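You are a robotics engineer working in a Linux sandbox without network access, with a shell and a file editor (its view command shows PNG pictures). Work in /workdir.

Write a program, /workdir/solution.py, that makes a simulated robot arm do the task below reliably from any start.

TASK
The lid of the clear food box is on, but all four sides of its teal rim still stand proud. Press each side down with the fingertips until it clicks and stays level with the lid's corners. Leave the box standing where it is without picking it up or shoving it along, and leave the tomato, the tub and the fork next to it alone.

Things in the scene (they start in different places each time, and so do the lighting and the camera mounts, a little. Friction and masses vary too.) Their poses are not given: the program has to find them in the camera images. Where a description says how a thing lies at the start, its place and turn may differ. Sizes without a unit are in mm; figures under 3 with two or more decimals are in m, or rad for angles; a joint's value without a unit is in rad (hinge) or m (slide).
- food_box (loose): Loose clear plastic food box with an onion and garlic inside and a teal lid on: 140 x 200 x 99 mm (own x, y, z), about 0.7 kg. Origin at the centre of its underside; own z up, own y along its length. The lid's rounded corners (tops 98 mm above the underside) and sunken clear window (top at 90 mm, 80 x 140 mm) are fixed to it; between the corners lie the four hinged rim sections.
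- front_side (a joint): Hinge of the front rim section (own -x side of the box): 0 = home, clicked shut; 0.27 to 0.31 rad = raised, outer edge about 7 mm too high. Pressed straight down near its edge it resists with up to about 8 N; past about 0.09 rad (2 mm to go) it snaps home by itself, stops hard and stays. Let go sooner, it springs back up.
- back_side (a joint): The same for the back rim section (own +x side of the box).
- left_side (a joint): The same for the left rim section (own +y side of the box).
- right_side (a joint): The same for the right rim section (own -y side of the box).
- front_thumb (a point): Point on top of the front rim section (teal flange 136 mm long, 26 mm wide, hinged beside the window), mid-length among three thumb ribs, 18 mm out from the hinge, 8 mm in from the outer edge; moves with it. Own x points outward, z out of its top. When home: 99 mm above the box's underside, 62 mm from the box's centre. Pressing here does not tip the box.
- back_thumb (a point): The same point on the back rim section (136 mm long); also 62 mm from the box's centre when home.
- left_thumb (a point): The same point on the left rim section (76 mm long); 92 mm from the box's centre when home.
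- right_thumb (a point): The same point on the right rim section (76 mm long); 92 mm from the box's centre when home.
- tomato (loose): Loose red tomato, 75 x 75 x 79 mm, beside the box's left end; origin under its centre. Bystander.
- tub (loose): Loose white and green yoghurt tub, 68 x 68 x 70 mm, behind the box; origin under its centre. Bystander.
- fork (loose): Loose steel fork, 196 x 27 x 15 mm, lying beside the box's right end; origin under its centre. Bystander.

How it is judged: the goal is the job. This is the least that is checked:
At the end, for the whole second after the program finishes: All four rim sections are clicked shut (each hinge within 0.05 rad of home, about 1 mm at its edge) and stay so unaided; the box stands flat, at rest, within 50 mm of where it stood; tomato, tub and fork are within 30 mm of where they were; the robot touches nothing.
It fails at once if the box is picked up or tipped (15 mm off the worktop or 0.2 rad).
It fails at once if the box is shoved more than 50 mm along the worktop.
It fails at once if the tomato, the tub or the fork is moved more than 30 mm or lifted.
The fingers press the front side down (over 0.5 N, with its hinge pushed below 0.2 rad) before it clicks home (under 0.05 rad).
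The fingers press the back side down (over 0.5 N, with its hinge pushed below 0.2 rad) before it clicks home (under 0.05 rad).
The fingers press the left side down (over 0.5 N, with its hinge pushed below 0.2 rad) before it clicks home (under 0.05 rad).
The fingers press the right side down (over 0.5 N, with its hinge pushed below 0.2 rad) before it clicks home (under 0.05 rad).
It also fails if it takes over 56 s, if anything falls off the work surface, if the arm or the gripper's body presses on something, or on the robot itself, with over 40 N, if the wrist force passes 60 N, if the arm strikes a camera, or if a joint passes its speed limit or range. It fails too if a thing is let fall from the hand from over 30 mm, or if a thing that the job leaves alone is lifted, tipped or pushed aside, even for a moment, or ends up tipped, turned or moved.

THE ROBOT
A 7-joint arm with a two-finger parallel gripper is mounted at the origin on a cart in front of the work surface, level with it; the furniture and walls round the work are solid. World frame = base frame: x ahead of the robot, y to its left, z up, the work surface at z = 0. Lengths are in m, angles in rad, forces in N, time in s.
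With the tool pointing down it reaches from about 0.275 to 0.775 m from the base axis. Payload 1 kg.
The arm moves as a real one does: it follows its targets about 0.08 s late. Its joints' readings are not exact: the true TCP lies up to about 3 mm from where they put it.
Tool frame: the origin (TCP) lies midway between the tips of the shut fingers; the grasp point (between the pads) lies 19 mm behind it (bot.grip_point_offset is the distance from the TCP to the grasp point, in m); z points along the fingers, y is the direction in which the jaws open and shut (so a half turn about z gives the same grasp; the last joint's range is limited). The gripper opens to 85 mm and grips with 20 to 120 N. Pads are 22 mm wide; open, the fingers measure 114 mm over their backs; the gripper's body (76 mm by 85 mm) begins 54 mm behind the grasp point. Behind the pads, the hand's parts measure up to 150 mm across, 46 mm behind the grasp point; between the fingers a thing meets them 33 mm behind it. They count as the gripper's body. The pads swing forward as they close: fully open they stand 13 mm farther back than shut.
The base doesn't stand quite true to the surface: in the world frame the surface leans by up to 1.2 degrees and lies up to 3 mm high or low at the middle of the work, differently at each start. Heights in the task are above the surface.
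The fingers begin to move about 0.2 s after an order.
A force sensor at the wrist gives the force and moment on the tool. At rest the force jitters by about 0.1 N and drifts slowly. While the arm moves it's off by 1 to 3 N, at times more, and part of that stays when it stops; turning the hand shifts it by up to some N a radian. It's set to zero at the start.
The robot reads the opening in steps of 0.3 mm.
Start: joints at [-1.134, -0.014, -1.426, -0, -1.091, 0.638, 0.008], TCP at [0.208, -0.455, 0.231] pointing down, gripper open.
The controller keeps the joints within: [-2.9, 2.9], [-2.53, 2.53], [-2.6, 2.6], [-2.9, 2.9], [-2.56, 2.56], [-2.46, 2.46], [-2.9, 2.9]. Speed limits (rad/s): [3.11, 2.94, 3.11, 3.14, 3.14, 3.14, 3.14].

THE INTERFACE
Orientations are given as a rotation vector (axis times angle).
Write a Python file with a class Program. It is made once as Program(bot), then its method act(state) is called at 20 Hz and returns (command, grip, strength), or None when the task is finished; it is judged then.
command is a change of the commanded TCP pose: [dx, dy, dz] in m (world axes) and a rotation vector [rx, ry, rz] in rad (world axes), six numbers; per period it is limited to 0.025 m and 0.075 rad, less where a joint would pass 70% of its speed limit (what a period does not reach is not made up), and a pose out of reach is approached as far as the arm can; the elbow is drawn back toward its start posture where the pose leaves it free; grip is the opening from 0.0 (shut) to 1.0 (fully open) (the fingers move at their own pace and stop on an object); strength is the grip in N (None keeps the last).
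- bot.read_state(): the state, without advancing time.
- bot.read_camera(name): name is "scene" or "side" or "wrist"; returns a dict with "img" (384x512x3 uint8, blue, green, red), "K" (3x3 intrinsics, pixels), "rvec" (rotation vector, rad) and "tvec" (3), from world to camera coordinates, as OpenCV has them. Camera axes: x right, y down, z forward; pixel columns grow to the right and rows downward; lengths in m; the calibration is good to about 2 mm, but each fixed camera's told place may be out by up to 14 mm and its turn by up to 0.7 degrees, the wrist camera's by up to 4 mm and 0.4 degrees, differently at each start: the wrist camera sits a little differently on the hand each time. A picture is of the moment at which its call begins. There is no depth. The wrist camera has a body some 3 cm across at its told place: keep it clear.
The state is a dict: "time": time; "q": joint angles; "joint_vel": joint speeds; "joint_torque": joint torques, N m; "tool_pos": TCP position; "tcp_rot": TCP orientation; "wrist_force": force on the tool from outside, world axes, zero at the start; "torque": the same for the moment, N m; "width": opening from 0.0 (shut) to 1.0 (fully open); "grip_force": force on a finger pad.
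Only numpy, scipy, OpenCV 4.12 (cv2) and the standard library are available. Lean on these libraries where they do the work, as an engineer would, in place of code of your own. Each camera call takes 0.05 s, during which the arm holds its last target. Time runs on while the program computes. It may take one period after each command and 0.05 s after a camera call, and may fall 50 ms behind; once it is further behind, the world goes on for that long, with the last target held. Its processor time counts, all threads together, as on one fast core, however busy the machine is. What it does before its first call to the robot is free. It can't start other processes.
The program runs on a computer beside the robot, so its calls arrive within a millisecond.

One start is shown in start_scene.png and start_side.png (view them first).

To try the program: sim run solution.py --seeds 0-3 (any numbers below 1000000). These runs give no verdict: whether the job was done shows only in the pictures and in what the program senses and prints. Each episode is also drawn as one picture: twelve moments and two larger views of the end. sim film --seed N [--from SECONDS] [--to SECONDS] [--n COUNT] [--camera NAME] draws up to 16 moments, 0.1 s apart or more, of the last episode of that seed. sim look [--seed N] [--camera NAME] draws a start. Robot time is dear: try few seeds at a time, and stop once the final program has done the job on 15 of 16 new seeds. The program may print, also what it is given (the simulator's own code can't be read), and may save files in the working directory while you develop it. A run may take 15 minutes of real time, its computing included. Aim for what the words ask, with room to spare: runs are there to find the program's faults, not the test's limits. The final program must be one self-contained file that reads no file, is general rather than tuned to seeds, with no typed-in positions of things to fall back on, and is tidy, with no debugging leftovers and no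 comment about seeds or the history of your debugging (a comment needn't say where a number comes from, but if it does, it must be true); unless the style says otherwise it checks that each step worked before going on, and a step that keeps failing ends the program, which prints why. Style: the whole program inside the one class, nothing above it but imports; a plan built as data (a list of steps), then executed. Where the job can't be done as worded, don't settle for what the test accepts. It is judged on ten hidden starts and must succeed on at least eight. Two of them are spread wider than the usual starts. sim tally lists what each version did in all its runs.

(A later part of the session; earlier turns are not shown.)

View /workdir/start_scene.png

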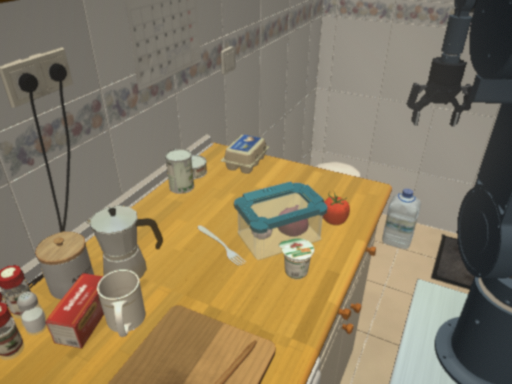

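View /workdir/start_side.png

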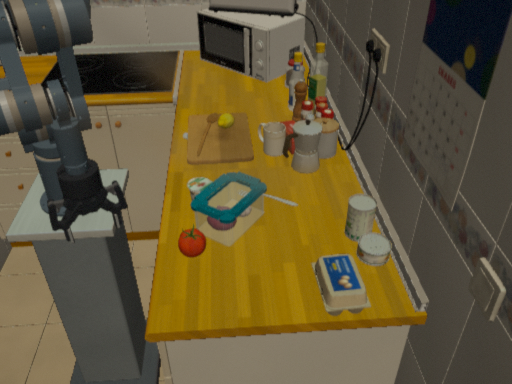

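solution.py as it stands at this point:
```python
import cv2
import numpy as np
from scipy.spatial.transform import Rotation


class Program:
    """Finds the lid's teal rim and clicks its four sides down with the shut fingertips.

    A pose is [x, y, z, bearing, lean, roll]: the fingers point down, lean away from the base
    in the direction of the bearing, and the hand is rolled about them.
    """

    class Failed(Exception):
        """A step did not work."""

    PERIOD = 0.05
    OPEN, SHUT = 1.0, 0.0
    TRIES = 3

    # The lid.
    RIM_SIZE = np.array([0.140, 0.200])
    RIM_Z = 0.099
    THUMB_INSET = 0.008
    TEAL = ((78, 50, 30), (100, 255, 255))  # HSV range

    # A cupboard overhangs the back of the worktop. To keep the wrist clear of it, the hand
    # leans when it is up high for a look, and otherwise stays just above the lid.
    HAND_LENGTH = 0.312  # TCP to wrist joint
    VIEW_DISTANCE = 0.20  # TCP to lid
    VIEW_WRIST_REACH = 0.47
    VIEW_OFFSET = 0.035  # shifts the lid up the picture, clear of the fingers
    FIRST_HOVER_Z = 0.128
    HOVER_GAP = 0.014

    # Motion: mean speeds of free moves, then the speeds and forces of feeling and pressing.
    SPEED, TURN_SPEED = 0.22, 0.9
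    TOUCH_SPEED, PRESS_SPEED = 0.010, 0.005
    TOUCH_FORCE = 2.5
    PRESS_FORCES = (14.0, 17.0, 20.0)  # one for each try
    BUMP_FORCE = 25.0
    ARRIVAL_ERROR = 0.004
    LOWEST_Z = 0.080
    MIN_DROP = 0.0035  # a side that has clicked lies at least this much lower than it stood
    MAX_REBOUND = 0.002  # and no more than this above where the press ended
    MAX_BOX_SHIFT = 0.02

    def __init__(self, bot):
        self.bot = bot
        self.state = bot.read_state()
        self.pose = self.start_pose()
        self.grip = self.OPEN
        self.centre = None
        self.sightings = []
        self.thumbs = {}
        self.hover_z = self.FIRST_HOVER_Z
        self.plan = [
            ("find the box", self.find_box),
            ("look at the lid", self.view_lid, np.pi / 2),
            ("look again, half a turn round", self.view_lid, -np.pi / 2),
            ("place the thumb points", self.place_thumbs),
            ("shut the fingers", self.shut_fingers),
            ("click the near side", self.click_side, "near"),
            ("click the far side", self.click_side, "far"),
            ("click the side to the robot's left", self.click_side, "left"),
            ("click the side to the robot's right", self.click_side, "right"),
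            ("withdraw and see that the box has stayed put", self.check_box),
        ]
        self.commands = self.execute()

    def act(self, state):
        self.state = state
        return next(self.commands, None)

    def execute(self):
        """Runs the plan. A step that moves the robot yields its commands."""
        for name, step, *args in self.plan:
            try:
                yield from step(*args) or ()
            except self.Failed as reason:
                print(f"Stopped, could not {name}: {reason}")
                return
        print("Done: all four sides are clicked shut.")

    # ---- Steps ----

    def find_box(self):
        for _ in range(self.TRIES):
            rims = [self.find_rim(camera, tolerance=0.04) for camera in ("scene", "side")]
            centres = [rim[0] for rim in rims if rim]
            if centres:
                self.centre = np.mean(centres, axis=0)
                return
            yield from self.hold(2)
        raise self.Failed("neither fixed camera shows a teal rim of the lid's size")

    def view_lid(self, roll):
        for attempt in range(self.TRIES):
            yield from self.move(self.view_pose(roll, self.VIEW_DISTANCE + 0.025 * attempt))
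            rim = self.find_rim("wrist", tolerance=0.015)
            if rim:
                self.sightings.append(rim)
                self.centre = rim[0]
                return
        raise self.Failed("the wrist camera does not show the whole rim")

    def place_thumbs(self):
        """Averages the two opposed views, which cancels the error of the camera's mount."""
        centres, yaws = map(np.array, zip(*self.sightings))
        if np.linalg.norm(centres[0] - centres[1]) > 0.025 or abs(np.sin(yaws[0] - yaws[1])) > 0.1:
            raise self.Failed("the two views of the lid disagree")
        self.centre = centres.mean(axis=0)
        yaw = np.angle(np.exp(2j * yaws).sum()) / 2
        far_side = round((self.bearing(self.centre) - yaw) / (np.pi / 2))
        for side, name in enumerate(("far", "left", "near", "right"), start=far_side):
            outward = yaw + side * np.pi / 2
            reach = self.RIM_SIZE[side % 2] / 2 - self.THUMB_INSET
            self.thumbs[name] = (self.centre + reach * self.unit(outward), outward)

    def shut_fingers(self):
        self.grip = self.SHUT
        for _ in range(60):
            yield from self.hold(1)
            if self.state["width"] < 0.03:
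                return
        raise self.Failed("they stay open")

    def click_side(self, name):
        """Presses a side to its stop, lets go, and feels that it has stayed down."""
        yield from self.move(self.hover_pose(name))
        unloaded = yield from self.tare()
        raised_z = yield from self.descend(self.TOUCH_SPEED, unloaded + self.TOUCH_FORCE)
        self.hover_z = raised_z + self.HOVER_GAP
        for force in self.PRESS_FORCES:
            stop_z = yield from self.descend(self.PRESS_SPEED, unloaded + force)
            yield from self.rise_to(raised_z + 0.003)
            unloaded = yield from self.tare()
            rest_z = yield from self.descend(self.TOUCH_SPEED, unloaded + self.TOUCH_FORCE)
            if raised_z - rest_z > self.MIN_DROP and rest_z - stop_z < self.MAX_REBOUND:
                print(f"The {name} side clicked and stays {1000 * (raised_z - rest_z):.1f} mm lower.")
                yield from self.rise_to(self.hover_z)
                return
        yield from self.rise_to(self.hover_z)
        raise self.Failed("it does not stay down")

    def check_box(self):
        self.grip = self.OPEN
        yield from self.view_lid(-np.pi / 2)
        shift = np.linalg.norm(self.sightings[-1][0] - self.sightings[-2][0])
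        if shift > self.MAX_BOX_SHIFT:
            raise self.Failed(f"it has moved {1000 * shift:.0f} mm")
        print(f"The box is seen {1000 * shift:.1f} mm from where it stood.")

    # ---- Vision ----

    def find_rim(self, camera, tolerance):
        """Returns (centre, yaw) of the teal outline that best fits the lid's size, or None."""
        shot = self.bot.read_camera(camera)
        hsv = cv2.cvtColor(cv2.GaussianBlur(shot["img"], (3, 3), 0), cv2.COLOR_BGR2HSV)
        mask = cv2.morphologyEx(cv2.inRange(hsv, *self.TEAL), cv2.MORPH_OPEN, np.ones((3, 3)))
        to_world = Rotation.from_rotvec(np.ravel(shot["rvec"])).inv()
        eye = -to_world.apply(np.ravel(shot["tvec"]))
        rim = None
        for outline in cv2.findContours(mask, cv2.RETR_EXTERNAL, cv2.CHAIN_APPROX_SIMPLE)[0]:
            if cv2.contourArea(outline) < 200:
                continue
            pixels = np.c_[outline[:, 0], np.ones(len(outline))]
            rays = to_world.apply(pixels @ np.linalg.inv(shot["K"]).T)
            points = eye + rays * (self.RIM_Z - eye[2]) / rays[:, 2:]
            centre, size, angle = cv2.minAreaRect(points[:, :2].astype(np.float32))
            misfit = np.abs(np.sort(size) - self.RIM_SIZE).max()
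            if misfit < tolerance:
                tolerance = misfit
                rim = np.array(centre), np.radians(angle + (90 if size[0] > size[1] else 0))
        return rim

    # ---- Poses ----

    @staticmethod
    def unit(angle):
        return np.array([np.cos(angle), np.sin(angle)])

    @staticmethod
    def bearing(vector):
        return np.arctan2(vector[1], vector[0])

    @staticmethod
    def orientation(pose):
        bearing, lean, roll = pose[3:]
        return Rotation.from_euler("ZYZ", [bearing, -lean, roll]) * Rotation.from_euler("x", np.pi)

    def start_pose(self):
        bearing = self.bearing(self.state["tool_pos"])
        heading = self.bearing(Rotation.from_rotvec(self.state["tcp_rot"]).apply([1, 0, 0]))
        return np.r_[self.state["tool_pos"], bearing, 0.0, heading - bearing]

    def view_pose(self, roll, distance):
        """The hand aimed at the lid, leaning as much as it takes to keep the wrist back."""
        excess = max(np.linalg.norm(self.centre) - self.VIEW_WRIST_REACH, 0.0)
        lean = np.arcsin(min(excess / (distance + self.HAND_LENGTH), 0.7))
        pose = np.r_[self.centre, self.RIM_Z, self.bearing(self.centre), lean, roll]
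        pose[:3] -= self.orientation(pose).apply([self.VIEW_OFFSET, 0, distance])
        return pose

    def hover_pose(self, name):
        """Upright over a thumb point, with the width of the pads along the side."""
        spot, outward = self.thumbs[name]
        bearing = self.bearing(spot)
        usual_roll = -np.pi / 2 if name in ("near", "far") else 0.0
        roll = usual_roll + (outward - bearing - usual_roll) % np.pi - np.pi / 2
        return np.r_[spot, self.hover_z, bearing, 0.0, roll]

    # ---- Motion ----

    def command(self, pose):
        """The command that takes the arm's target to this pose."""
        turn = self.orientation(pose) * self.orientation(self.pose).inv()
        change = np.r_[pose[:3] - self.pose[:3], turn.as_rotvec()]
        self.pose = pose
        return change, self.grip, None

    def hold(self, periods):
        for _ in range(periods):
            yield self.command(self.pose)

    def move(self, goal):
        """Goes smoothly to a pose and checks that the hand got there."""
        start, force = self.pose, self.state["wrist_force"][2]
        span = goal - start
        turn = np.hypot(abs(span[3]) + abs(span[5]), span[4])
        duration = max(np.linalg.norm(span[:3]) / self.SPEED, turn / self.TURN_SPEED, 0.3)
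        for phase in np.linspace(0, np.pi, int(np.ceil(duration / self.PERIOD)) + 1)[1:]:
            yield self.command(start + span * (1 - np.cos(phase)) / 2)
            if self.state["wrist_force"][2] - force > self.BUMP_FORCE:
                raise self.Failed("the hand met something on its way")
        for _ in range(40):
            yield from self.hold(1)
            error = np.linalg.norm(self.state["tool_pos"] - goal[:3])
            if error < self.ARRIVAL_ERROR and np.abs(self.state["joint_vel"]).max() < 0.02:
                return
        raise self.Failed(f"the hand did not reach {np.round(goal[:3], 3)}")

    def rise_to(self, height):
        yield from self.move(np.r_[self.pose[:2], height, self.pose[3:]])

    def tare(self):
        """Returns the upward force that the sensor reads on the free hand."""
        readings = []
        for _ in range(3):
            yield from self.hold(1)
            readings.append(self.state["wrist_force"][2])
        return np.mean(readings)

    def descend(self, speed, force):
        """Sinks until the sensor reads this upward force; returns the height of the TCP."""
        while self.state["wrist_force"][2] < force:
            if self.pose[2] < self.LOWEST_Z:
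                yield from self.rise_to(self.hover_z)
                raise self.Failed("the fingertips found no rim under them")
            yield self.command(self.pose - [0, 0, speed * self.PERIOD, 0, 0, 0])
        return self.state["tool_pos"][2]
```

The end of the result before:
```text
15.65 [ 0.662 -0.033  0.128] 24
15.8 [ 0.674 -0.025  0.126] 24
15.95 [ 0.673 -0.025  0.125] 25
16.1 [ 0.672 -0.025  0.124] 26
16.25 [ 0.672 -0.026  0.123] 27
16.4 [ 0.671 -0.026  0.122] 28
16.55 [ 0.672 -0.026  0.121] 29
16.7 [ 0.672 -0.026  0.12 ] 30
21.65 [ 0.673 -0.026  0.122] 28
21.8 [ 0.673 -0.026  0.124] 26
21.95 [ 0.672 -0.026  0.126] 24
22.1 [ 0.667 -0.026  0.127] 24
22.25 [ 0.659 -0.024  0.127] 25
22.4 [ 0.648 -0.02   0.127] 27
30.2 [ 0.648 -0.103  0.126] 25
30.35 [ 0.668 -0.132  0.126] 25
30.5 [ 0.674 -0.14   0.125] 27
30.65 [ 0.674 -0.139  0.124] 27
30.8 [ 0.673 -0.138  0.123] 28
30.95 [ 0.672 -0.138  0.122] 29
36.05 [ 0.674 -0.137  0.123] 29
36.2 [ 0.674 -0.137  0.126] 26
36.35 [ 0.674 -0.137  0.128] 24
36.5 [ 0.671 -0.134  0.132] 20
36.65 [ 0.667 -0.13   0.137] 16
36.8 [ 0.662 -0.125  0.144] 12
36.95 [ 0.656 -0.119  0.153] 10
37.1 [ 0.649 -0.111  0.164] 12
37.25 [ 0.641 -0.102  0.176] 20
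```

```bash
cd /workdir; python3 - <<'E'
s=open('solution.py').read()
def rep(a,b):
    global s
    assert s.count(a)==1,a
    s=s.replace(a,b)
rep("HOVER_GAP = 0.014","HOVER_GAP = 0.013")
rep('''            ("withdraw and see that the box has stayed put", self.check_box),''','''            ("draw back from under the cupboard", self.hover, "near"),
            ("see that the box has stayed put", self.check_box),''')
rep('''    def click_side(self, name):''','''    def hover(self, name):
        yield from self.move(self.hover_pose(name))

    def click_side(self, name):''')
rep('''        yield from self.move(self.hover_pose(name))
        unloaded''','''        yield from self.hover(name)
        unloaded''')
rep('''                print(f"The {name} side clicked and stays {1000 * (raised_z - rest_z):.1f} mm lower.")
''','''                print(f"The {name} side stays down, {1000 * (raised_z - rest_z):.1f} mm lower.")
''')
rep('''        """Runs the plan. A step''','''        """Runs the plan until a step fails. A step''')
open('solution.py','w').write(s)
E
rm data/r_*; cat solution.py wrap.txt > dev.py; sim run dev.py --seeds 23 | grep -v '   t '; python3 chk.py; sim run solution.py --seeds 100-107
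```

```text
seed 23: ran (40.4 s)
  peaks (forces smoothed over 0.04 s; joint_speed as a share of its limit): {'wrist_N': 16.81, 'joint_speed': 0.45}
  printed:
    scene (array([607.9, -57.8]), 33.3)
    side (array([603.1, -65.7]), 35.2)
    wrist (array([622.1, -63.8]), 34.3)
    wrist (array([619.9, -58.2]), 34.5)
    wrist (array([620.6, -58.5]), 34.5)
    The box is seen 0.7 mm from where it stood.
    Done: all four sides are clicked shut.
seed 23 drawn, picture: /workdir/pics/film_10_23.png
1 run
data/r_620_-58.pkl cupboard clearance (y ignored) 24 q7 -1.64 1.66 q4 0.03 travel dz -2.1 wrist shots 4
seed 100: ran (39.85 s)
  peaks (forces smoothed over 0.04 s; joint_speed as a share of its limit): {'wrist_N': 16.41, 'joint_speed': 0.44}
  printed:
    The near side stays down, 7.5 mm lower.
    The far side stays down, 6.7 mm lower.
    The left side stays down, 7.3 mm lower.
    The right side stays down, 7.3 mm lower.
    The box is seen 1.1 mm from where it stood.
    Done: all four sides are clicked shut.
seed 101: ran (41.2 s)
  peaks (forces smoothed over 0.04 s; joint_speed as a share of its limit): {'wrist_N': 16.64, 'joint_speed': 0.45}
  printed:
    The near side stays down, 6.9 mm lower.
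    The far side stays down, 7.4 mm lower.
    The left side stays down, 7.2 mm lower.
    The right side stays down, 7.3 mm lower.
    The box is seen 0.4 mm from where it stood.
    Done: all four sides are clicked shut.
seed 102: ran (40.55 s)
  peaks (forces smoothed over 0.04 s; joint_speed as a share of its limit): {'wrist_N': 18.24, 'joint_speed': 0.44}
  printed:
    The near side stays down, 7.4 mm lower.
    The far side stays down, 7.0 mm lower.
    The left side stays down, 7.3 mm lower.
    The right side stays down, 6.9 mm lower.
    The box is seen 1.6 mm from where it stood.
    Done: all four sides are clicked shut.
seed 103: ran (41.55 s)
  peaks (forces smoothed over 0.04 s; joint_speed as a share of its limit): {'wrist_N': 16.57, 'joint_speed': 0.44}
  printed:
    The near side stays down, 6.9 mm lower.
    The far side stays down, 7.3 mm lower.
    The left side stays down, 7.5 mm lower.
    The right side stays down, 7.2 mm lower.
    The box is seen 0.8 mm from where it stood.
    Done: all four sides are clicked shut.
seed 104: ran (40.15 s)
  peaks (forces smoothed over 0.04 s; joint_speed as a share of its limit): {'wrist_N': 17.01, 'joint_speed': 0.45}
  printed:
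    The near side stays down, 7.4 mm lower.
    The far side stays down, 7.1 mm lower.
    The left side stays down, 7.2 mm lower.
    The right side stays down, 6.9 mm lower.
    The box is seen 0.8 mm from where it stood.
    Done: all four sides are clicked shut.
seed 105: ran (39.8 s)
  peaks (forces smoothed over 0.04 s; joint_speed as a share of its limit): {'wrist_N': 16.26, 'joint_speed': 0.44}
  printed:
    The near side stays down, 7.0 mm lower.
    The far side stays down, 7.3 mm lower.
    The left side stays down, 6.9 mm lower.
    The right side stays down, 7.3 mm lower.
    The box is seen 1.4 mm from where it stood.
    Done: all four sides are clicked shut.
seed 106: ran (40.65 s)
  peaks (forces smoothed over 0.04 s; joint_speed as a share of its limit): {'wrist_N': 16.42, 'joint_speed': 0.44}
  printed:
    The near side stays down, 7.2 mm lower.
    The far side stays down, 7.2 mm lower.
    The left side stays down, 7.3 mm lower.
    The right side stays down, 7.1 mm lower.
    The box is seen 1.4 mm from where it stood.
    Done: all four sides are clicked shut.
seed 107: ran (40.05 s)
  peaks (forces smoothed over 0.04 s; joint_speed as a share of its limit): {'wrist_N': 17.04, 'joint_speed': 0.44}
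  printed:
    The near side stays down, 7.0 mm lower.
    The far side stays down, 7.3 mm lower.
    The left side stays down, 6.9 mm lower.
    The right side stays down, 7.4 mm lower.
    The box is seen 1.0 mm from where it stood.
    Done: all four sides are clicked shut.
seed 100 drawn, picture: /workdir/pics/film_18_100.png
seed 101 drawn, picture: /workdir/pics/film_18_101.png
seed 102 drawn, picture: /workdir/pics/film_18_102.png
seed 103 drawn, picture: /workdir/pics/film_18_103.png
seed 104 drawn, picture: /workdir/pics/film_18_104.png
seed 105 drawn, picture: /workdir/pics/film_18_105.png
seed 106 drawn, picture: /workdir/pics/film_18_106.png
seed 107 drawn, picture: /workdir/pics/film_18_107.png
8 run
```

```bash
cd /workdir; sim run solution.py --seeds 108-115 | grep -v -e drawn -e printed; python3 - <<'E'
import cv2,glob,numpy as np
for k,r in enumerate((range(100,108),range(108,116))):
    T=[]
    for s in r:
        im=cv2.imread(glob.glob(f'pics/film_*_{s}.png')[0])
        a=cv2.resize(im[60:180,60:240],(300,200),interpolation=cv2.INTER_CUBIC); b=cv2.resize(im[510:630,960:1140],(300,200),interpolation=cv2.INTER_CUBIC)
        t=np.hstack([np.vstack([a,b]),im[675:1075,60:540],im[725:1125,800:1020]]); cv2.putText(t,str(s),(5,25),0,.8,(255,255,255),2); T.append(t)
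    cv2.imwrite(f'pics/e{k}.png',np.vstack([np.hstack(T[i:i+2]) for i in range(0,8,2)]))
E
sim tally; cat solution.py
```

View /workdir/pics/e0.png

View /workdir/pics/e1.png

```text
seed 108: ran (40.7 s)
  peaks (forces smoothed over 0.04 s; joint_speed as a share of its limit): {'wrist_N': 19.14, 'joint_speed': 0.45}
    The near side stays down, 7.3 mm lower.
    The far side stays down, 7.3 mm lower.
    The left side stays down, 7.3 mm lower.
    The right side stays down, 6.9 mm lower.
    The box is seen 0.7 mm from where it stood.
    Done: all four sides are clicked shut.
seed 109: ran (39.5 s)
  peaks (forces smoothed over 0.04 s; joint_speed as a share of its limit): {'wrist_N': 16.5, 'joint_speed': 0.44}
    The near side stays down, 6.9 mm lower.
    The far side stays down, 7.3 mm lower.
    The left side stays down, 6.8 mm lower.
    The right side stays down, 7.4 mm lower.
    The box is seen 1.9 mm from where it stood.
    Done: all four sides are clicked shut.
seed 110: ran (40.15 s)
  peaks (forces smoothed over 0.04 s; joint_speed as a share of its limit): {'wrist_N': 17.03, 'joint_speed': 0.45}
    The near side stays down, 7.0 mm lower.
    The far side stays down, 6.9 mm lower.
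    The left side stays down, 7.4 mm lower.
    The right side stays down, 7.2 mm lower.
    The box is seen 1.2 mm from where it stood.
    Done: all four sides are clicked shut.
seed 111: ran (39.95 s)
  peaks (forces smoothed over 0.04 s; joint_speed as a share of its limit): {'wrist_N': 16.59, 'joint_speed': 0.44}
    The near side stays down, 7.2 mm lower.
    The far side stays down, 7.4 mm lower.
    The left side stays down, 6.9 mm lower.
    The right side stays down, 7.3 mm lower.
    The box is seen 1.4 mm from where it stood.
    Done: all four sides are clicked shut.
seed 112: ran (40.2 s)
  peaks (forces smoothed over 0.04 s; joint_speed as a share of its limit): {'wrist_N': 16.64, 'joint_speed': 0.44}
    The near side stays down, 7.2 mm lower.
    The far side stays down, 6.9 mm lower.
    The left side stays down, 7.0 mm lower.
    The right side stays down, 7.4 mm lower.
    The box is seen 1.8 mm from where it stood.
    Done: all four sides are clicked shut.
seed 113: ran (40.4 s)
  peaks (forces smoothed over 0.04 s; joint_speed as a share of its limit): {'wrist_N': 16.18, 'joint_speed': 0.44}
    The near side stays down, 7.3 mm lower.
    The far side stays down, 7.0 mm lower.
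    The left side stays down, 6.9 mm lower.
    The right side stays down, 7.3 mm lower.
    The box is seen 1.1 mm from where it stood.
    Done: all four sides are clicked shut.
seed 114: ran (39.85 s)
  peaks (forces smoothed over 0.04 s; joint_speed as a share of its limit): {'wrist_N': 17.88, 'joint_speed': 0.44}
    The near side stays down, 7.3 mm lower.
    The far side stays down, 6.8 mm lower.
    The left side stays down, 6.9 mm lower.
    The right side stays down, 7.3 mm lower.
    The box is seen 1.6 mm from where it stood.
    Done: all four sides are clicked shut.
seed 115: ran (40.0 s)
  peaks (forces smoothed over 0.04 s; joint_speed as a share of its limit): {'wrist_N': 16.57, 'joint_speed': 0.44}
    The near side stays down, 7.2 mm lower.
    The far side stays down, 6.9 mm lower.
    The left side stays down, 6.9 mm lower.
    The right side stays down, 7.4 mm lower.
    The box is seen 1.6 mm from where it stood.
    Done: all four sides are clicked shut.
8 run
version 1, probe.py: 2 runs, on seeds 0-1; peak wrist force 2 N, highest fall 0 mm, largest shift of a thing to be left alone 0 mm
version 2, probe2.py: 1 runs, on seeds 10; peak wrist force 21 N, highest fall 0 mm, largest shift of a thing to be left alone 3 mm
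version 3, probe3.py: 1 runs, on seeds 10; peak wrist force 2 N, highest fall 0 mm, largest shift of a thing to be left alone 0 mm
version 4, dev.py: 1 runs, on seeds 10; peak wrist force 14 N, highest fall 0 mm, largest shift of a thing to be left alone 1 mm
version 5, dev.py: 4 runs, on seeds 10,23,30,32; peak wrist force 17 N, highest fall 0 mm, largest shift of a thing to be left alone 2 mm
version 6, dev.py: 1 runs, on seeds 23; peak wrist force 17 N, highest fall 0 mm, largest shift of a thing to be left alone 2 mm
version 7, solution.py as it stands: 16 runs, on seeds 100-115; peak wrist force 19 N, highest fall 0 mm, largest shift of a thing to be left alone 2 mm
import cv2
import numpy as np
from scipy.spatial.transform import Rotation


class Program:
    """Finds the lid's teal rim and clicks its four sides down with the shut fingertips.

    A pose is [x, y, z, bearing, lean, roll]: the fingers point down, lean away from the base
    in the direction of the bearing, and the hand is rolled about them.
    """

    class Failed(Exception):
        """A step did not work."""

    PERIOD = 0.05
    OPEN, SHUT = 1.0, 0.0
    TRIES = 3

    # The lid.
    RIM_SIZE = np.array([0.140, 0.200])
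    RIM_Z = 0.099
    THUMB_INSET = 0.008
    TEAL = ((78, 50, 30), (100, 255, 255))  # HSV range

    # A cupboard overhangs the back of the worktop. To keep the wrist clear of it, the hand
    # leans when it is up high for a look, and otherwise stays just above the lid.
    HAND_LENGTH = 0.312  # TCP to wrist joint
    VIEW_DISTANCE = 0.20  # TCP to lid
    VIEW_WRIST_REACH = 0.47
    VIEW_OFFSET = 0.035  # shifts the lid up the picture, clear of the fingers
    FIRST_HOVER_Z = 0.128
    HOVER_GAP = 0.013

    # Motion: mean speeds of free moves, then the speeds and forces of feeling and pressing.
    SPEED, TURN_SPEED = 0.22, 0.9
    TOUCH_SPEED, PRESS_SPEED = 0.010, 0.005
    TOUCH_FORCE = 2.5
    PRESS_FORCES = (14.0, 17.0, 20.0)  # one for each try
    BUMP_FORCE = 25.0
    ARRIVAL_ERROR = 0.004
    LOWEST_Z = 0.080
    MIN_DROP = 0.0035  # a side that has clicked lies at least this much lower than it stood
    MAX_REBOUND = 0.002  # and no more than this above where the press ended
    MAX_BOX_SHIFT = 0.02

    def __init__(self, bot):
        self.bot = bot
        self.state = bot.read_state()
        self.pose = self.start_pose()
        self.grip = self.OPEN
        self.centre = None
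        self.sightings = []
        self.thumbs = {}
        self.hover_z = self.FIRST_HOVER_Z
        self.plan = [
            ("find the box", self.find_box),
            ("look at the lid", self.view_lid, np.pi / 2),
            ("look again, half a turn round", self.view_lid, -np.pi / 2),
            ("place the thumb points", self.place_thumbs),
            ("shut the fingers", self.shut_fingers),
            ("click the near side", self.click_side, "near"),
            ("click the far side", self.click_side, "far"),
            ("click the side to the robot's left", self.click_side, "left"),
            ("click the side to the robot's right", self.click_side, "right"),
            ("draw back from under the cupboard", self.hover, "near"),
            ("see that the box has stayed put", self.check_box),
        ]
        self.commands = self.execute()

    def act(self, state):
        self.state = state
        return next(self.commands, None)

    def execute(self):
        """Runs the plan until a step fails. A step that moves the robot yields its commands."""
        for name, step, *args in self.plan:
            try:
                yield from step(*args) or ()
            except self.Failed as reason:
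                print(f"Stopped, could not {name}: {reason}")
                return
        print("Done: all four sides are clicked shut.")

    # ---- Steps ----

    def find_box(self):
        for _ in range(self.TRIES):
            rims = [self.find_rim(camera, tolerance=0.04) for camera in ("scene", "side")]
            centres = [rim[0] for rim in rims if rim]
            if centres:
                self.centre = np.mean(centres, axis=0)
                return
            yield from self.hold(2)
        raise self.Failed("neither fixed camera shows a teal rim of the lid's size")

    def view_lid(self, roll):
        for attempt in range(self.TRIES):
            yield from self.move(self.view_pose(roll, self.VIEW_DISTANCE + 0.025 * attempt))
            rim = self.find_rim("wrist", tolerance=0.015)
            if rim:
                self.sightings.append(rim)
                self.centre = rim[0]
                return
        raise self.Failed("the wrist camera does not show the whole rim")

    def place_thumbs(self):
        """Averages the two opposed views, which cancels the error of the camera's mount."""
        centres, yaws = map(np.array, zip(*self.sightings))
        if np.linalg.norm(centres[0] - centres[1]) > 0.025 or abs(np.sin(yaws[0] - yaws[1])) > 0.1:
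            raise self.Failed("the two views of the lid disagree")
        self.centre = centres.mean(axis=0)
        yaw = np.angle(np.exp(2j * yaws).sum()) / 2
        far_side = round((self.bearing(self.centre) - yaw) / (np.pi / 2))
        for side, name in enumerate(("far", "left", "near", "right"), start=far_side):
            outward = yaw + side * np.pi / 2
            reach = self.RIM_SIZE[side % 2] / 2 - self.THUMB_INSET
            self.thumbs[name] = (self.centre + reach * self.unit(outward), outward)

    def shut_fingers(self):
        self.grip = self.SHUT
        for _ in range(60):
            yield from self.hold(1)
            if self.state["width"] < 0.03:
                return
        raise self.Failed("they stay open")

    def hover(self, name):
        yield from self.move(self.hover_pose(name))

    def click_side(self, name):
        """Presses a side to its stop, lets go, and feels that it has stayed down."""
        yield from self.hover(name)
        unloaded = yield from self.tare()
        raised_z = yield from self.descend(self.TOUCH_SPEED, unloaded + self.TOUCH_FORCE)
        self.hover_z = raised_z + self.HOVER_GAP
        for force in self.PRESS_FORCES:
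            stop_z = yield from self.descend(self.PRESS_SPEED, unloaded + force)
            yield from self.rise_to(raised_z + 0.003)
            unloaded = yield from self.tare()
            rest_z = yield from self.descend(self.TOUCH_SPEED, unloaded + self.TOUCH_FORCE)
            if raised_z - rest_z > self.MIN_DROP and rest_z - stop_z < self.MAX_REBOUND:
                print(f"The {name} side stays down, {1000 * (raised_z - rest_z):.1f} mm lower.")
                yield from self.rise_to(self.hover_z)
                return
        yield from self.rise_to(self.hover_z)
        raise self.Failed("it does not stay down")

    def check_box(self):
        self.grip = self.OPEN
        yield from self.view_lid(-np.pi / 2)
        shift = np.linalg.norm(self.sightings[-1][0] - self.sightings[-2][0])
        if shift > self.MAX_BOX_SHIFT:
            raise self.Failed(f"it has moved {1000 * shift:.0f} mm")
        print(f"The box is seen {1000 * shift:.1f} mm from where it stood.")

    # ---- Vision ----

    def find_rim(self, camera, tolerance):
        """Returns (centre, yaw) of the teal outline that best fits the lid's size, or None."""
        shot = self.bot.read_camera(camera)
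        hsv = cv2.cvtColor(cv2.GaussianBlur(shot["img"], (3, 3), 0), cv2.COLOR_BGR2HSV)
        mask = cv2.morphologyEx(cv2.inRange(hsv, *self.TEAL), cv2.MORPH_OPEN, np.ones((3, 3)))
        to_world = Rotation.from_rotvec(np.ravel(shot["rvec"])).inv()
        eye = -to_world.apply(np.ravel(shot["tvec"]))
        rim = None
        for outline in cv2.findContours(mask, cv2.RETR_EXTERNAL, cv2.CHAIN_APPROX_SIMPLE)[0]:
            if cv2.contourArea(outline) < 200:
                continue
            pixels = np.c_[outline[:, 0], np.ones(len(outline))]
            rays = to_world.apply(pixels @ np.linalg.inv(shot["K"]).T)
            points = eye + rays * (self.RIM_Z - eye[2]) / rays[:, 2:]
            centre, size, angle = cv2.minAreaRect(points[:, :2].astype(np.float32))
            misfit = np.abs(np.sort(size) - self.RIM_SIZE).max()
            if misfit < tolerance:
                tolerance = misfit
                rim = np.array(centre), np.radians(angle + (90 if size[0] > size[1] else 0))
        return rim

    # ---- Poses ----

    @staticmethod
    def unit(angle):
        return np.array([np.cos(angle), np.sin(angle)])

    @staticmethod
    def bearing(vector):
        return np.arctan2(vector[1], vector[0])

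    @staticmethod
    def orientation(pose):
        bearing, lean, roll = pose[3:]
        return Rotation.from_euler("ZYZ", [bearing, -lean, roll]) * Rotation.from_euler("x", np.pi)

    def start_pose(self):
        bearing = self.bearing(self.state["tool_pos"])
        heading = self.bearing(Rotation.from_rotvec(self.state["tcp_rot"]).apply([1, 0, 0]))
        return np.r_[self.state["tool_pos"], bearing, 0.0, heading - bearing]

    def view_pose(self, roll, distance):
        """The hand aimed at the lid, leaning as much as it takes to keep the wrist back."""
        excess = max(np.linalg.norm(self.centre) - self.VIEW_WRIST_REACH, 0.0)
        lean = np.arcsin(min(excess / (distance + self.HAND_LENGTH), 0.7))
        pose = np.r_[self.centre, self.RIM_Z, self.bearing(self.centre), lean, roll]
        pose[:3] -= self.orientation(pose).apply([self.VIEW_OFFSET, 0, distance])
        return pose

    def hover_pose(self, name):
        """Upright over a thumb point, with the width of the pads along the side."""
        spot, outward = self.thumbs[name]
        bearing = self.bearing(spot)
        usual_roll = -np.pi / 2 if name in ("near", "far") else 0.0
        roll = usual_roll + (outward - bearing - usual_roll) % np.pi - np.pi / 2
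        return np.r_[spot, self.hover_z, bearing, 0.0, roll]

    # ---- Motion ----

    def command(self, pose):
        """The command that takes the arm's target to this pose."""
        turn = self.orientation(pose) * self.orientation(self.pose).inv()
        change = np.r_[pose[:3] - self.pose[:3], turn.as_rotvec()]
        self.pose = pose
        return change, self.grip, None

    def hold(self, periods):
        for _ in range(periods):
            yield self.command(self.pose)

    def move(self, goal):
        """Goes smoothly to a pose and checks that the hand got there."""
        start, force = self.pose, self.state["wrist_force"][2]
        span = goal - start
        turn = np.hypot(abs(span[3]) + abs(span[5]), span[4])
        duration = max(np.linalg.norm(span[:3]) / self.SPEED, turn / self.TURN_SPEED, 0.3)
        for phase in np.linspace(0, np.pi, int(np.ceil(duration / self.PERIOD)) + 1)[1:]:
            yield self.command(start + span * (1 - np.cos(phase)) / 2)
            if self.state["wrist_force"][2] - force > self.BUMP_FORCE:
                raise self.Failed("the hand met something on its way")
        for _ in range(40):
            yield from self.hold(1)
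            error = np.linalg.norm(self.state["tool_pos"] - goal[:3])
            if error < self.ARRIVAL_ERROR and np.abs(self.state["joint_vel"]).max() < 0.02:
                return
        raise self.Failed(f"the hand did not reach {np.round(goal[:3], 3)}")

    def rise_to(self, height):
        yield from self.move(np.r_[self.pose[:2], height, self.pose[3:]])

    def tare(self):
        """Returns the upward force that the sensor reads on the free hand."""
        readings = []
        for _ in range(3):
            yield from self.hold(1)
            readings.append(self.state["wrist_force"][2])
        return np.mean(readings)

    def descend(self, speed, force):
        """Sinks until the sensor reads this upward force; returns the height of the TCP."""
        while self.state["wrist_force"][2] < force:
            if self.pose[2] < self.LOWEST_Z:
                yield from self.rise_to(self.hover_z)
                raise self.Failed("the fingertips found no rim under them")
            yield self.command(self.pose - [0, 0, speed * self.PERIOD, 0, 0, 0])
        return self.state["tool_pos"][2]
```

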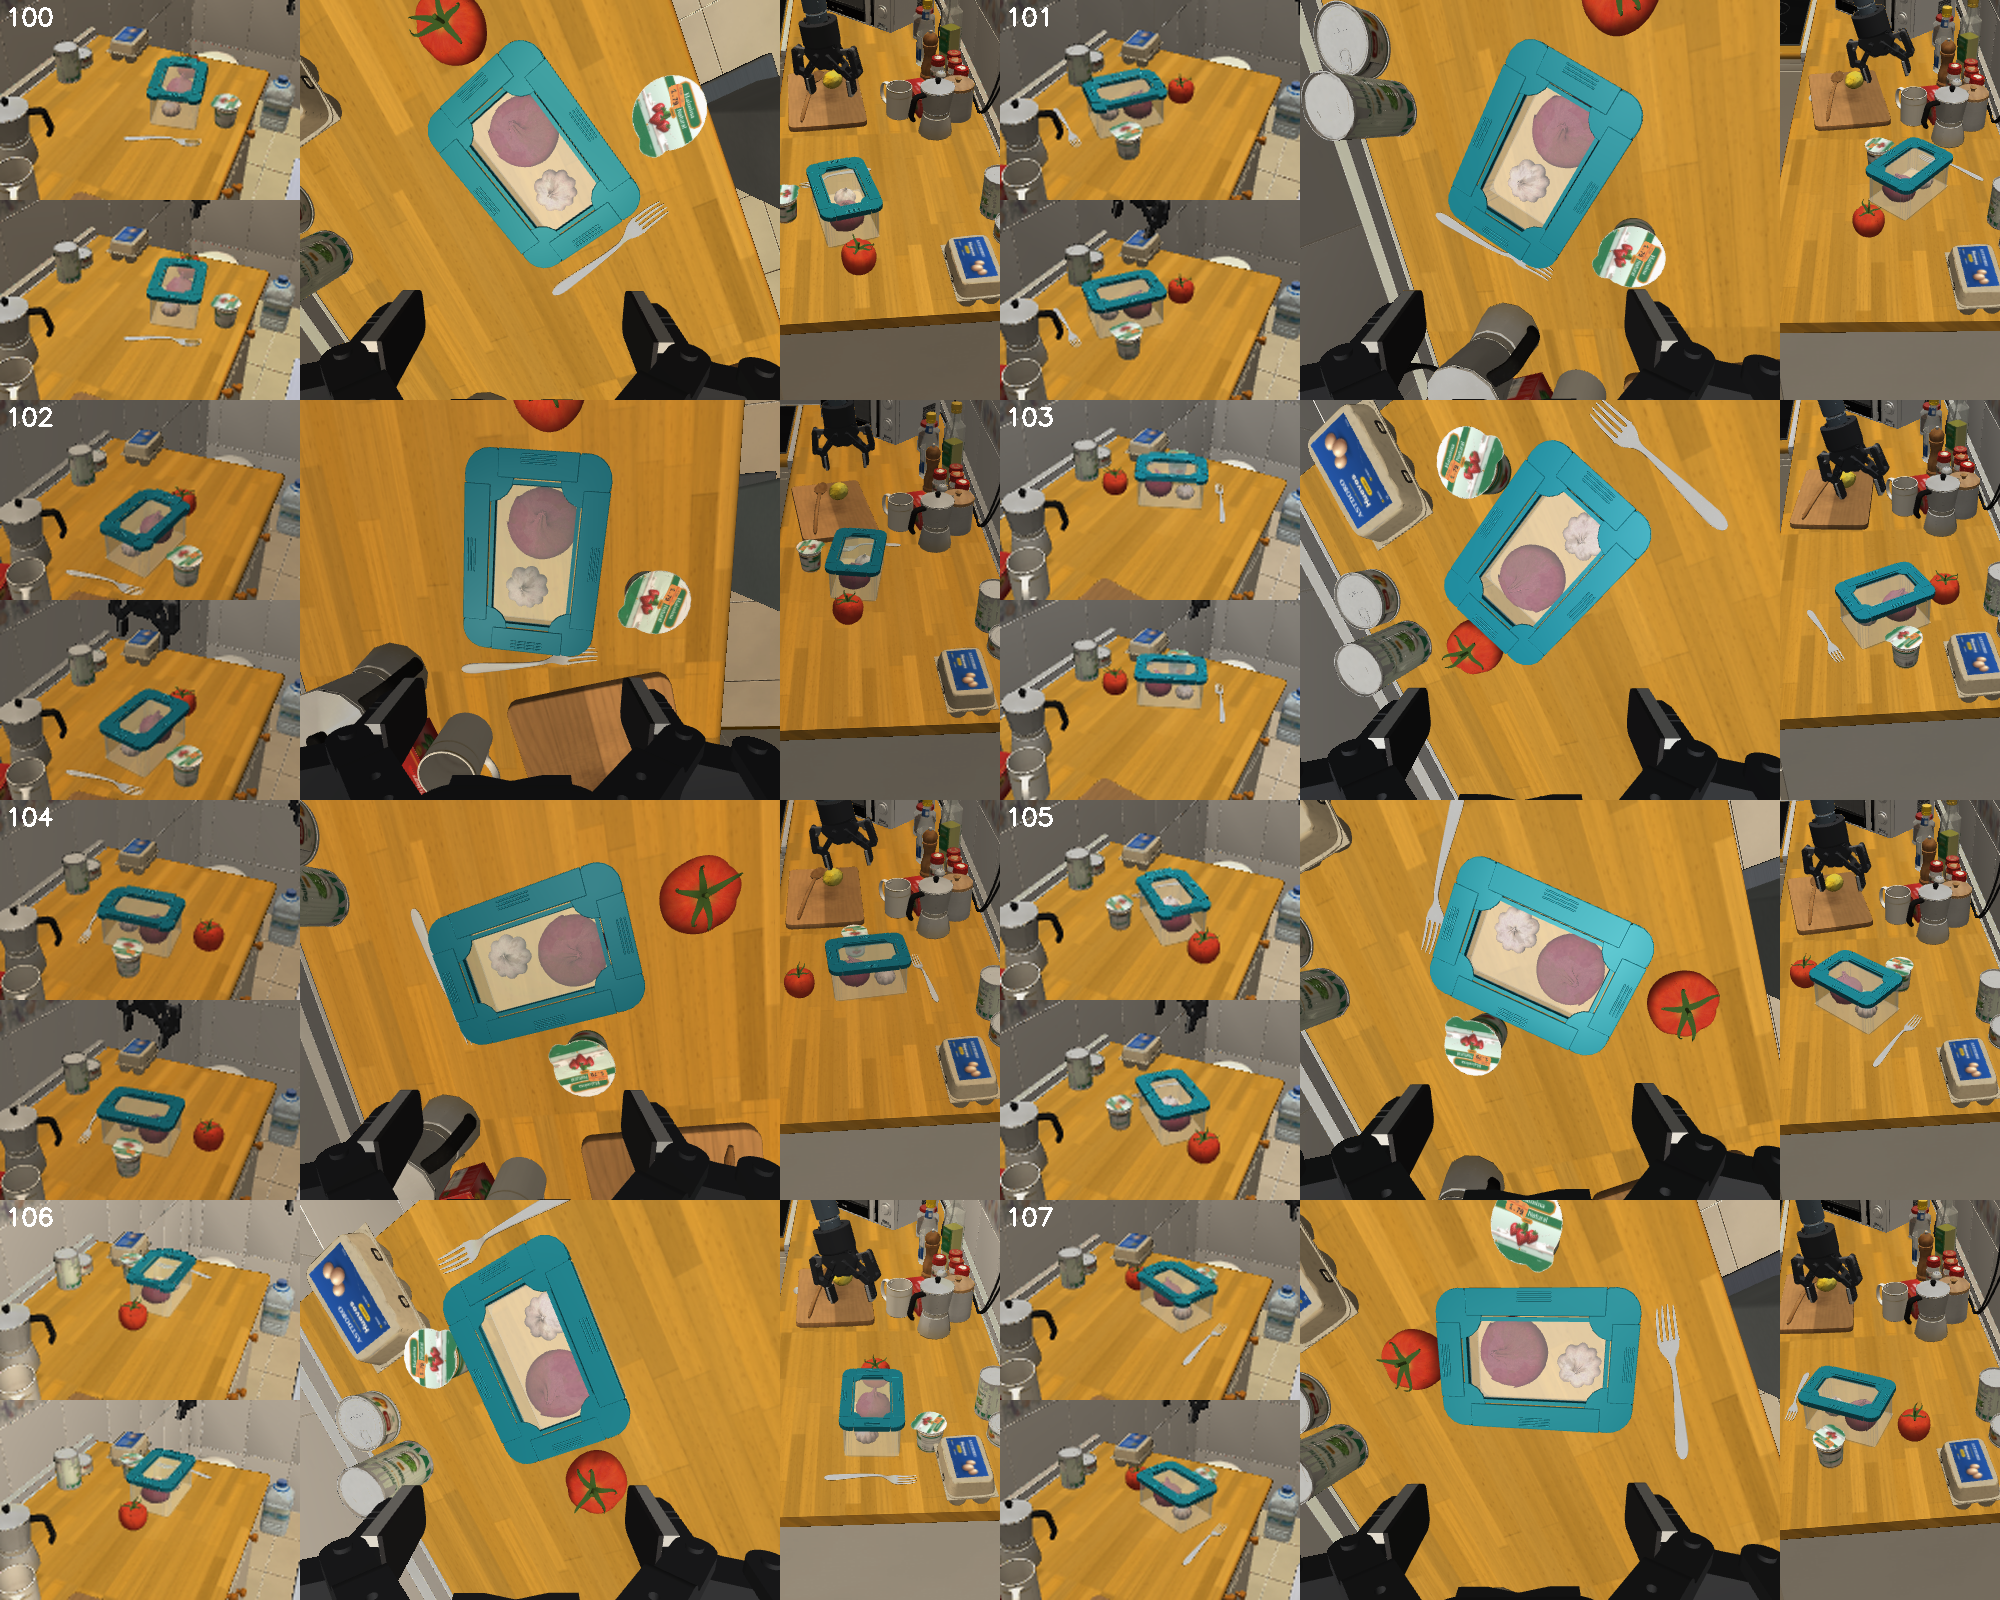

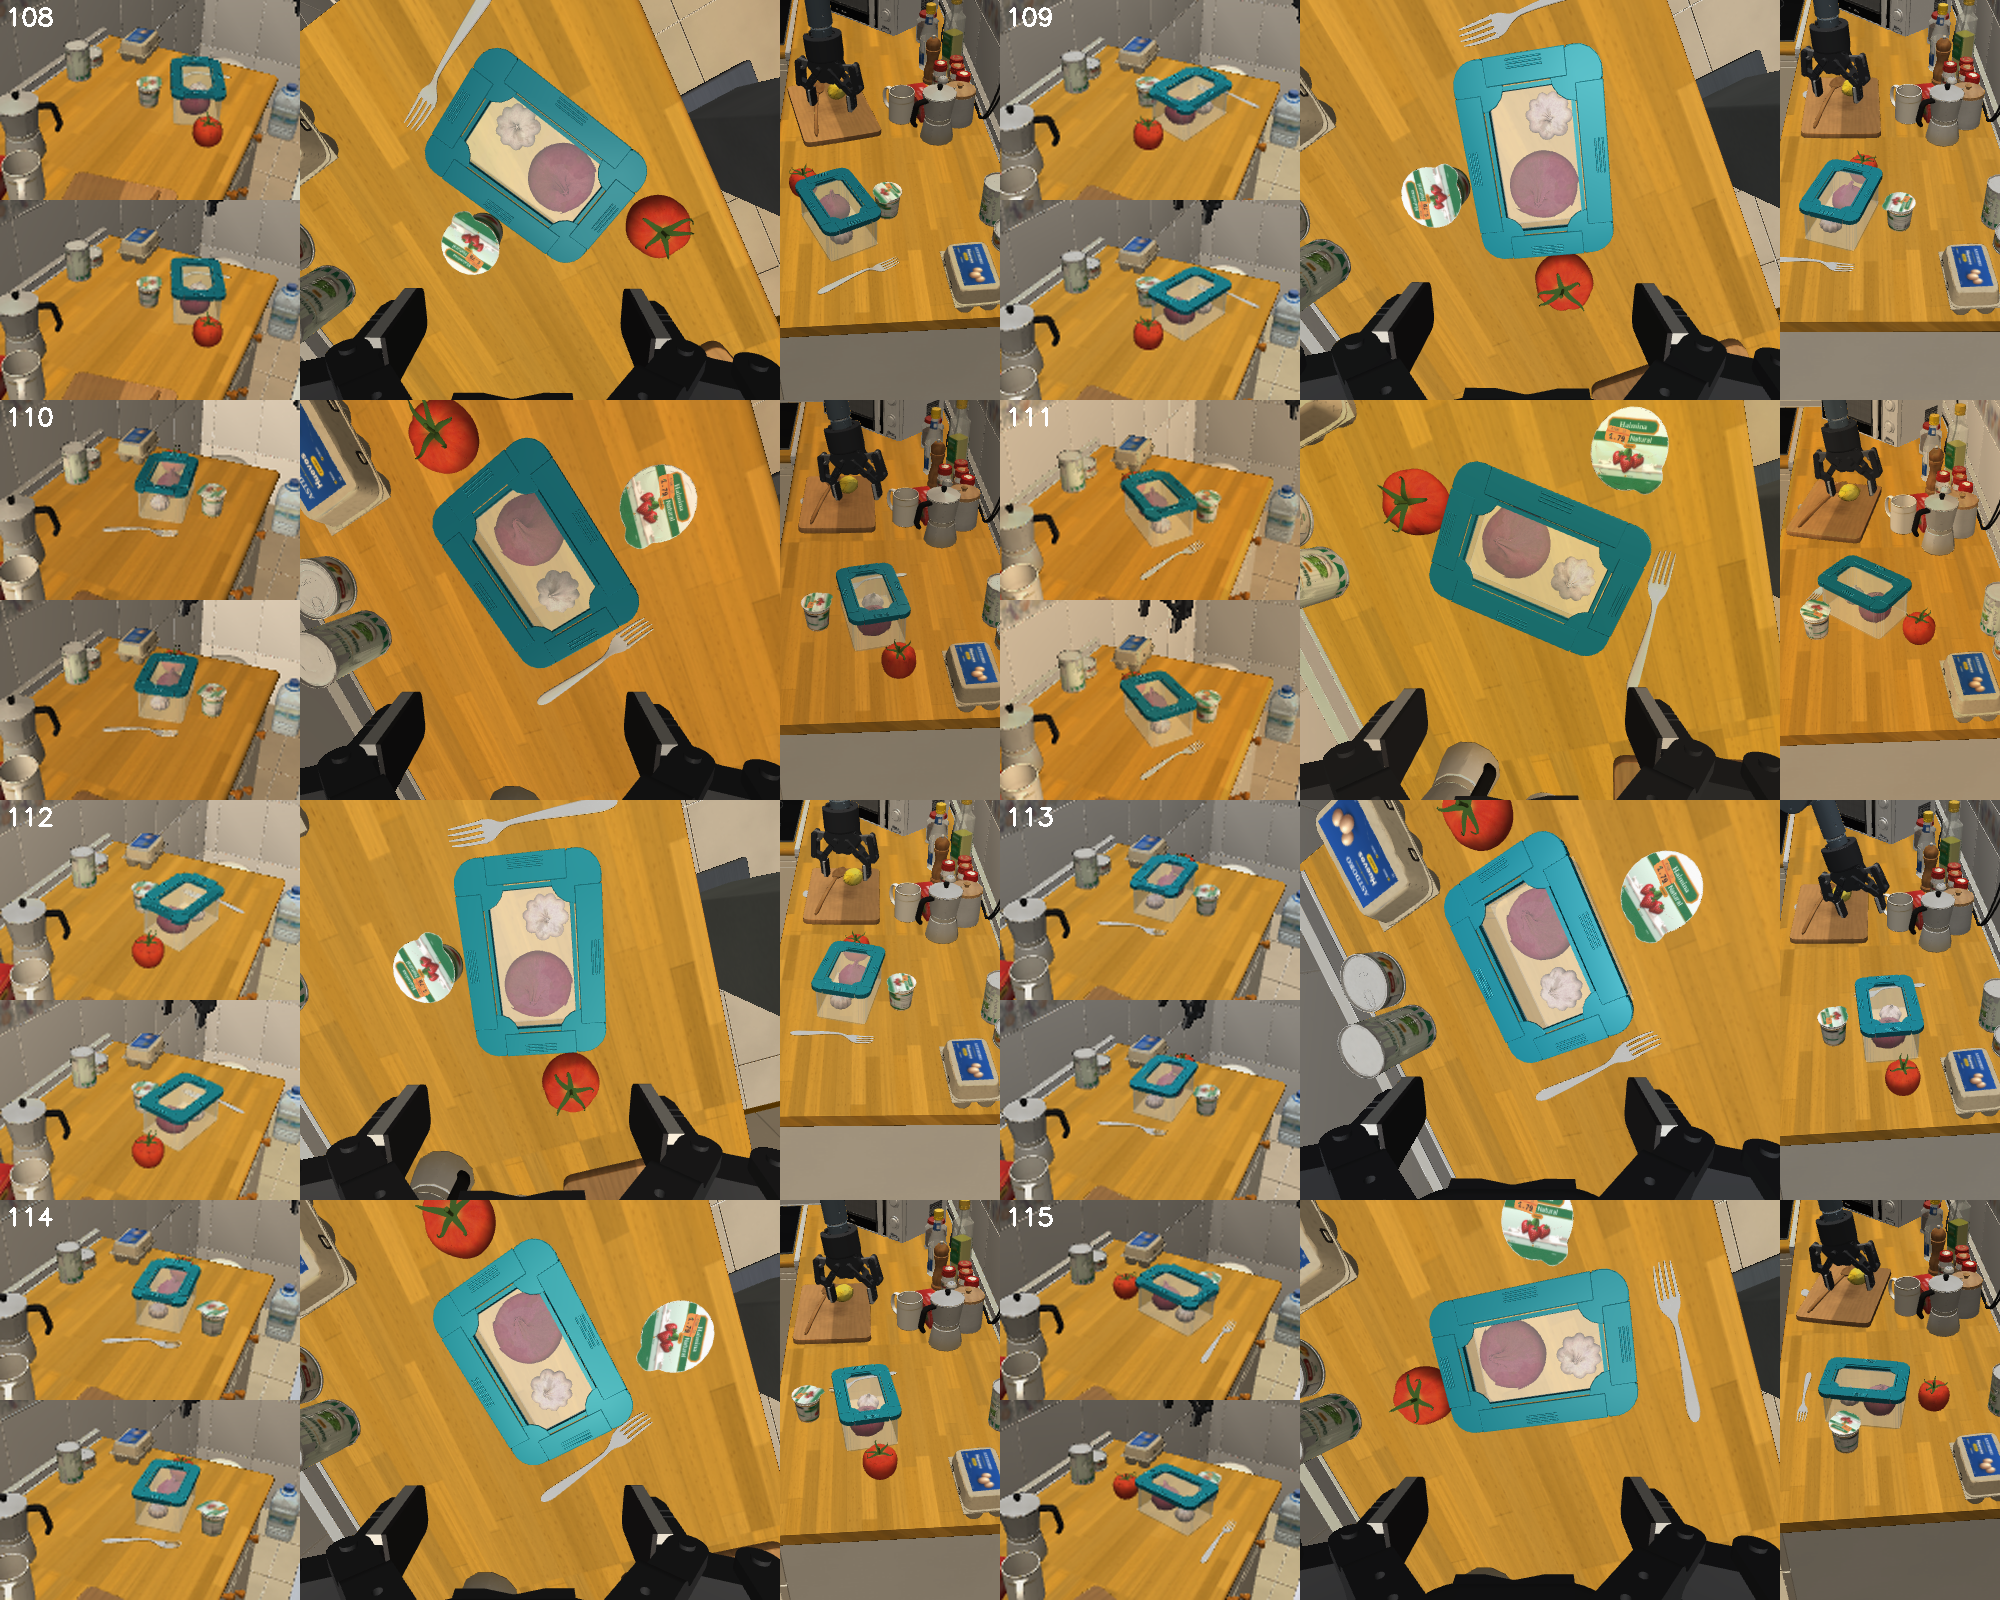

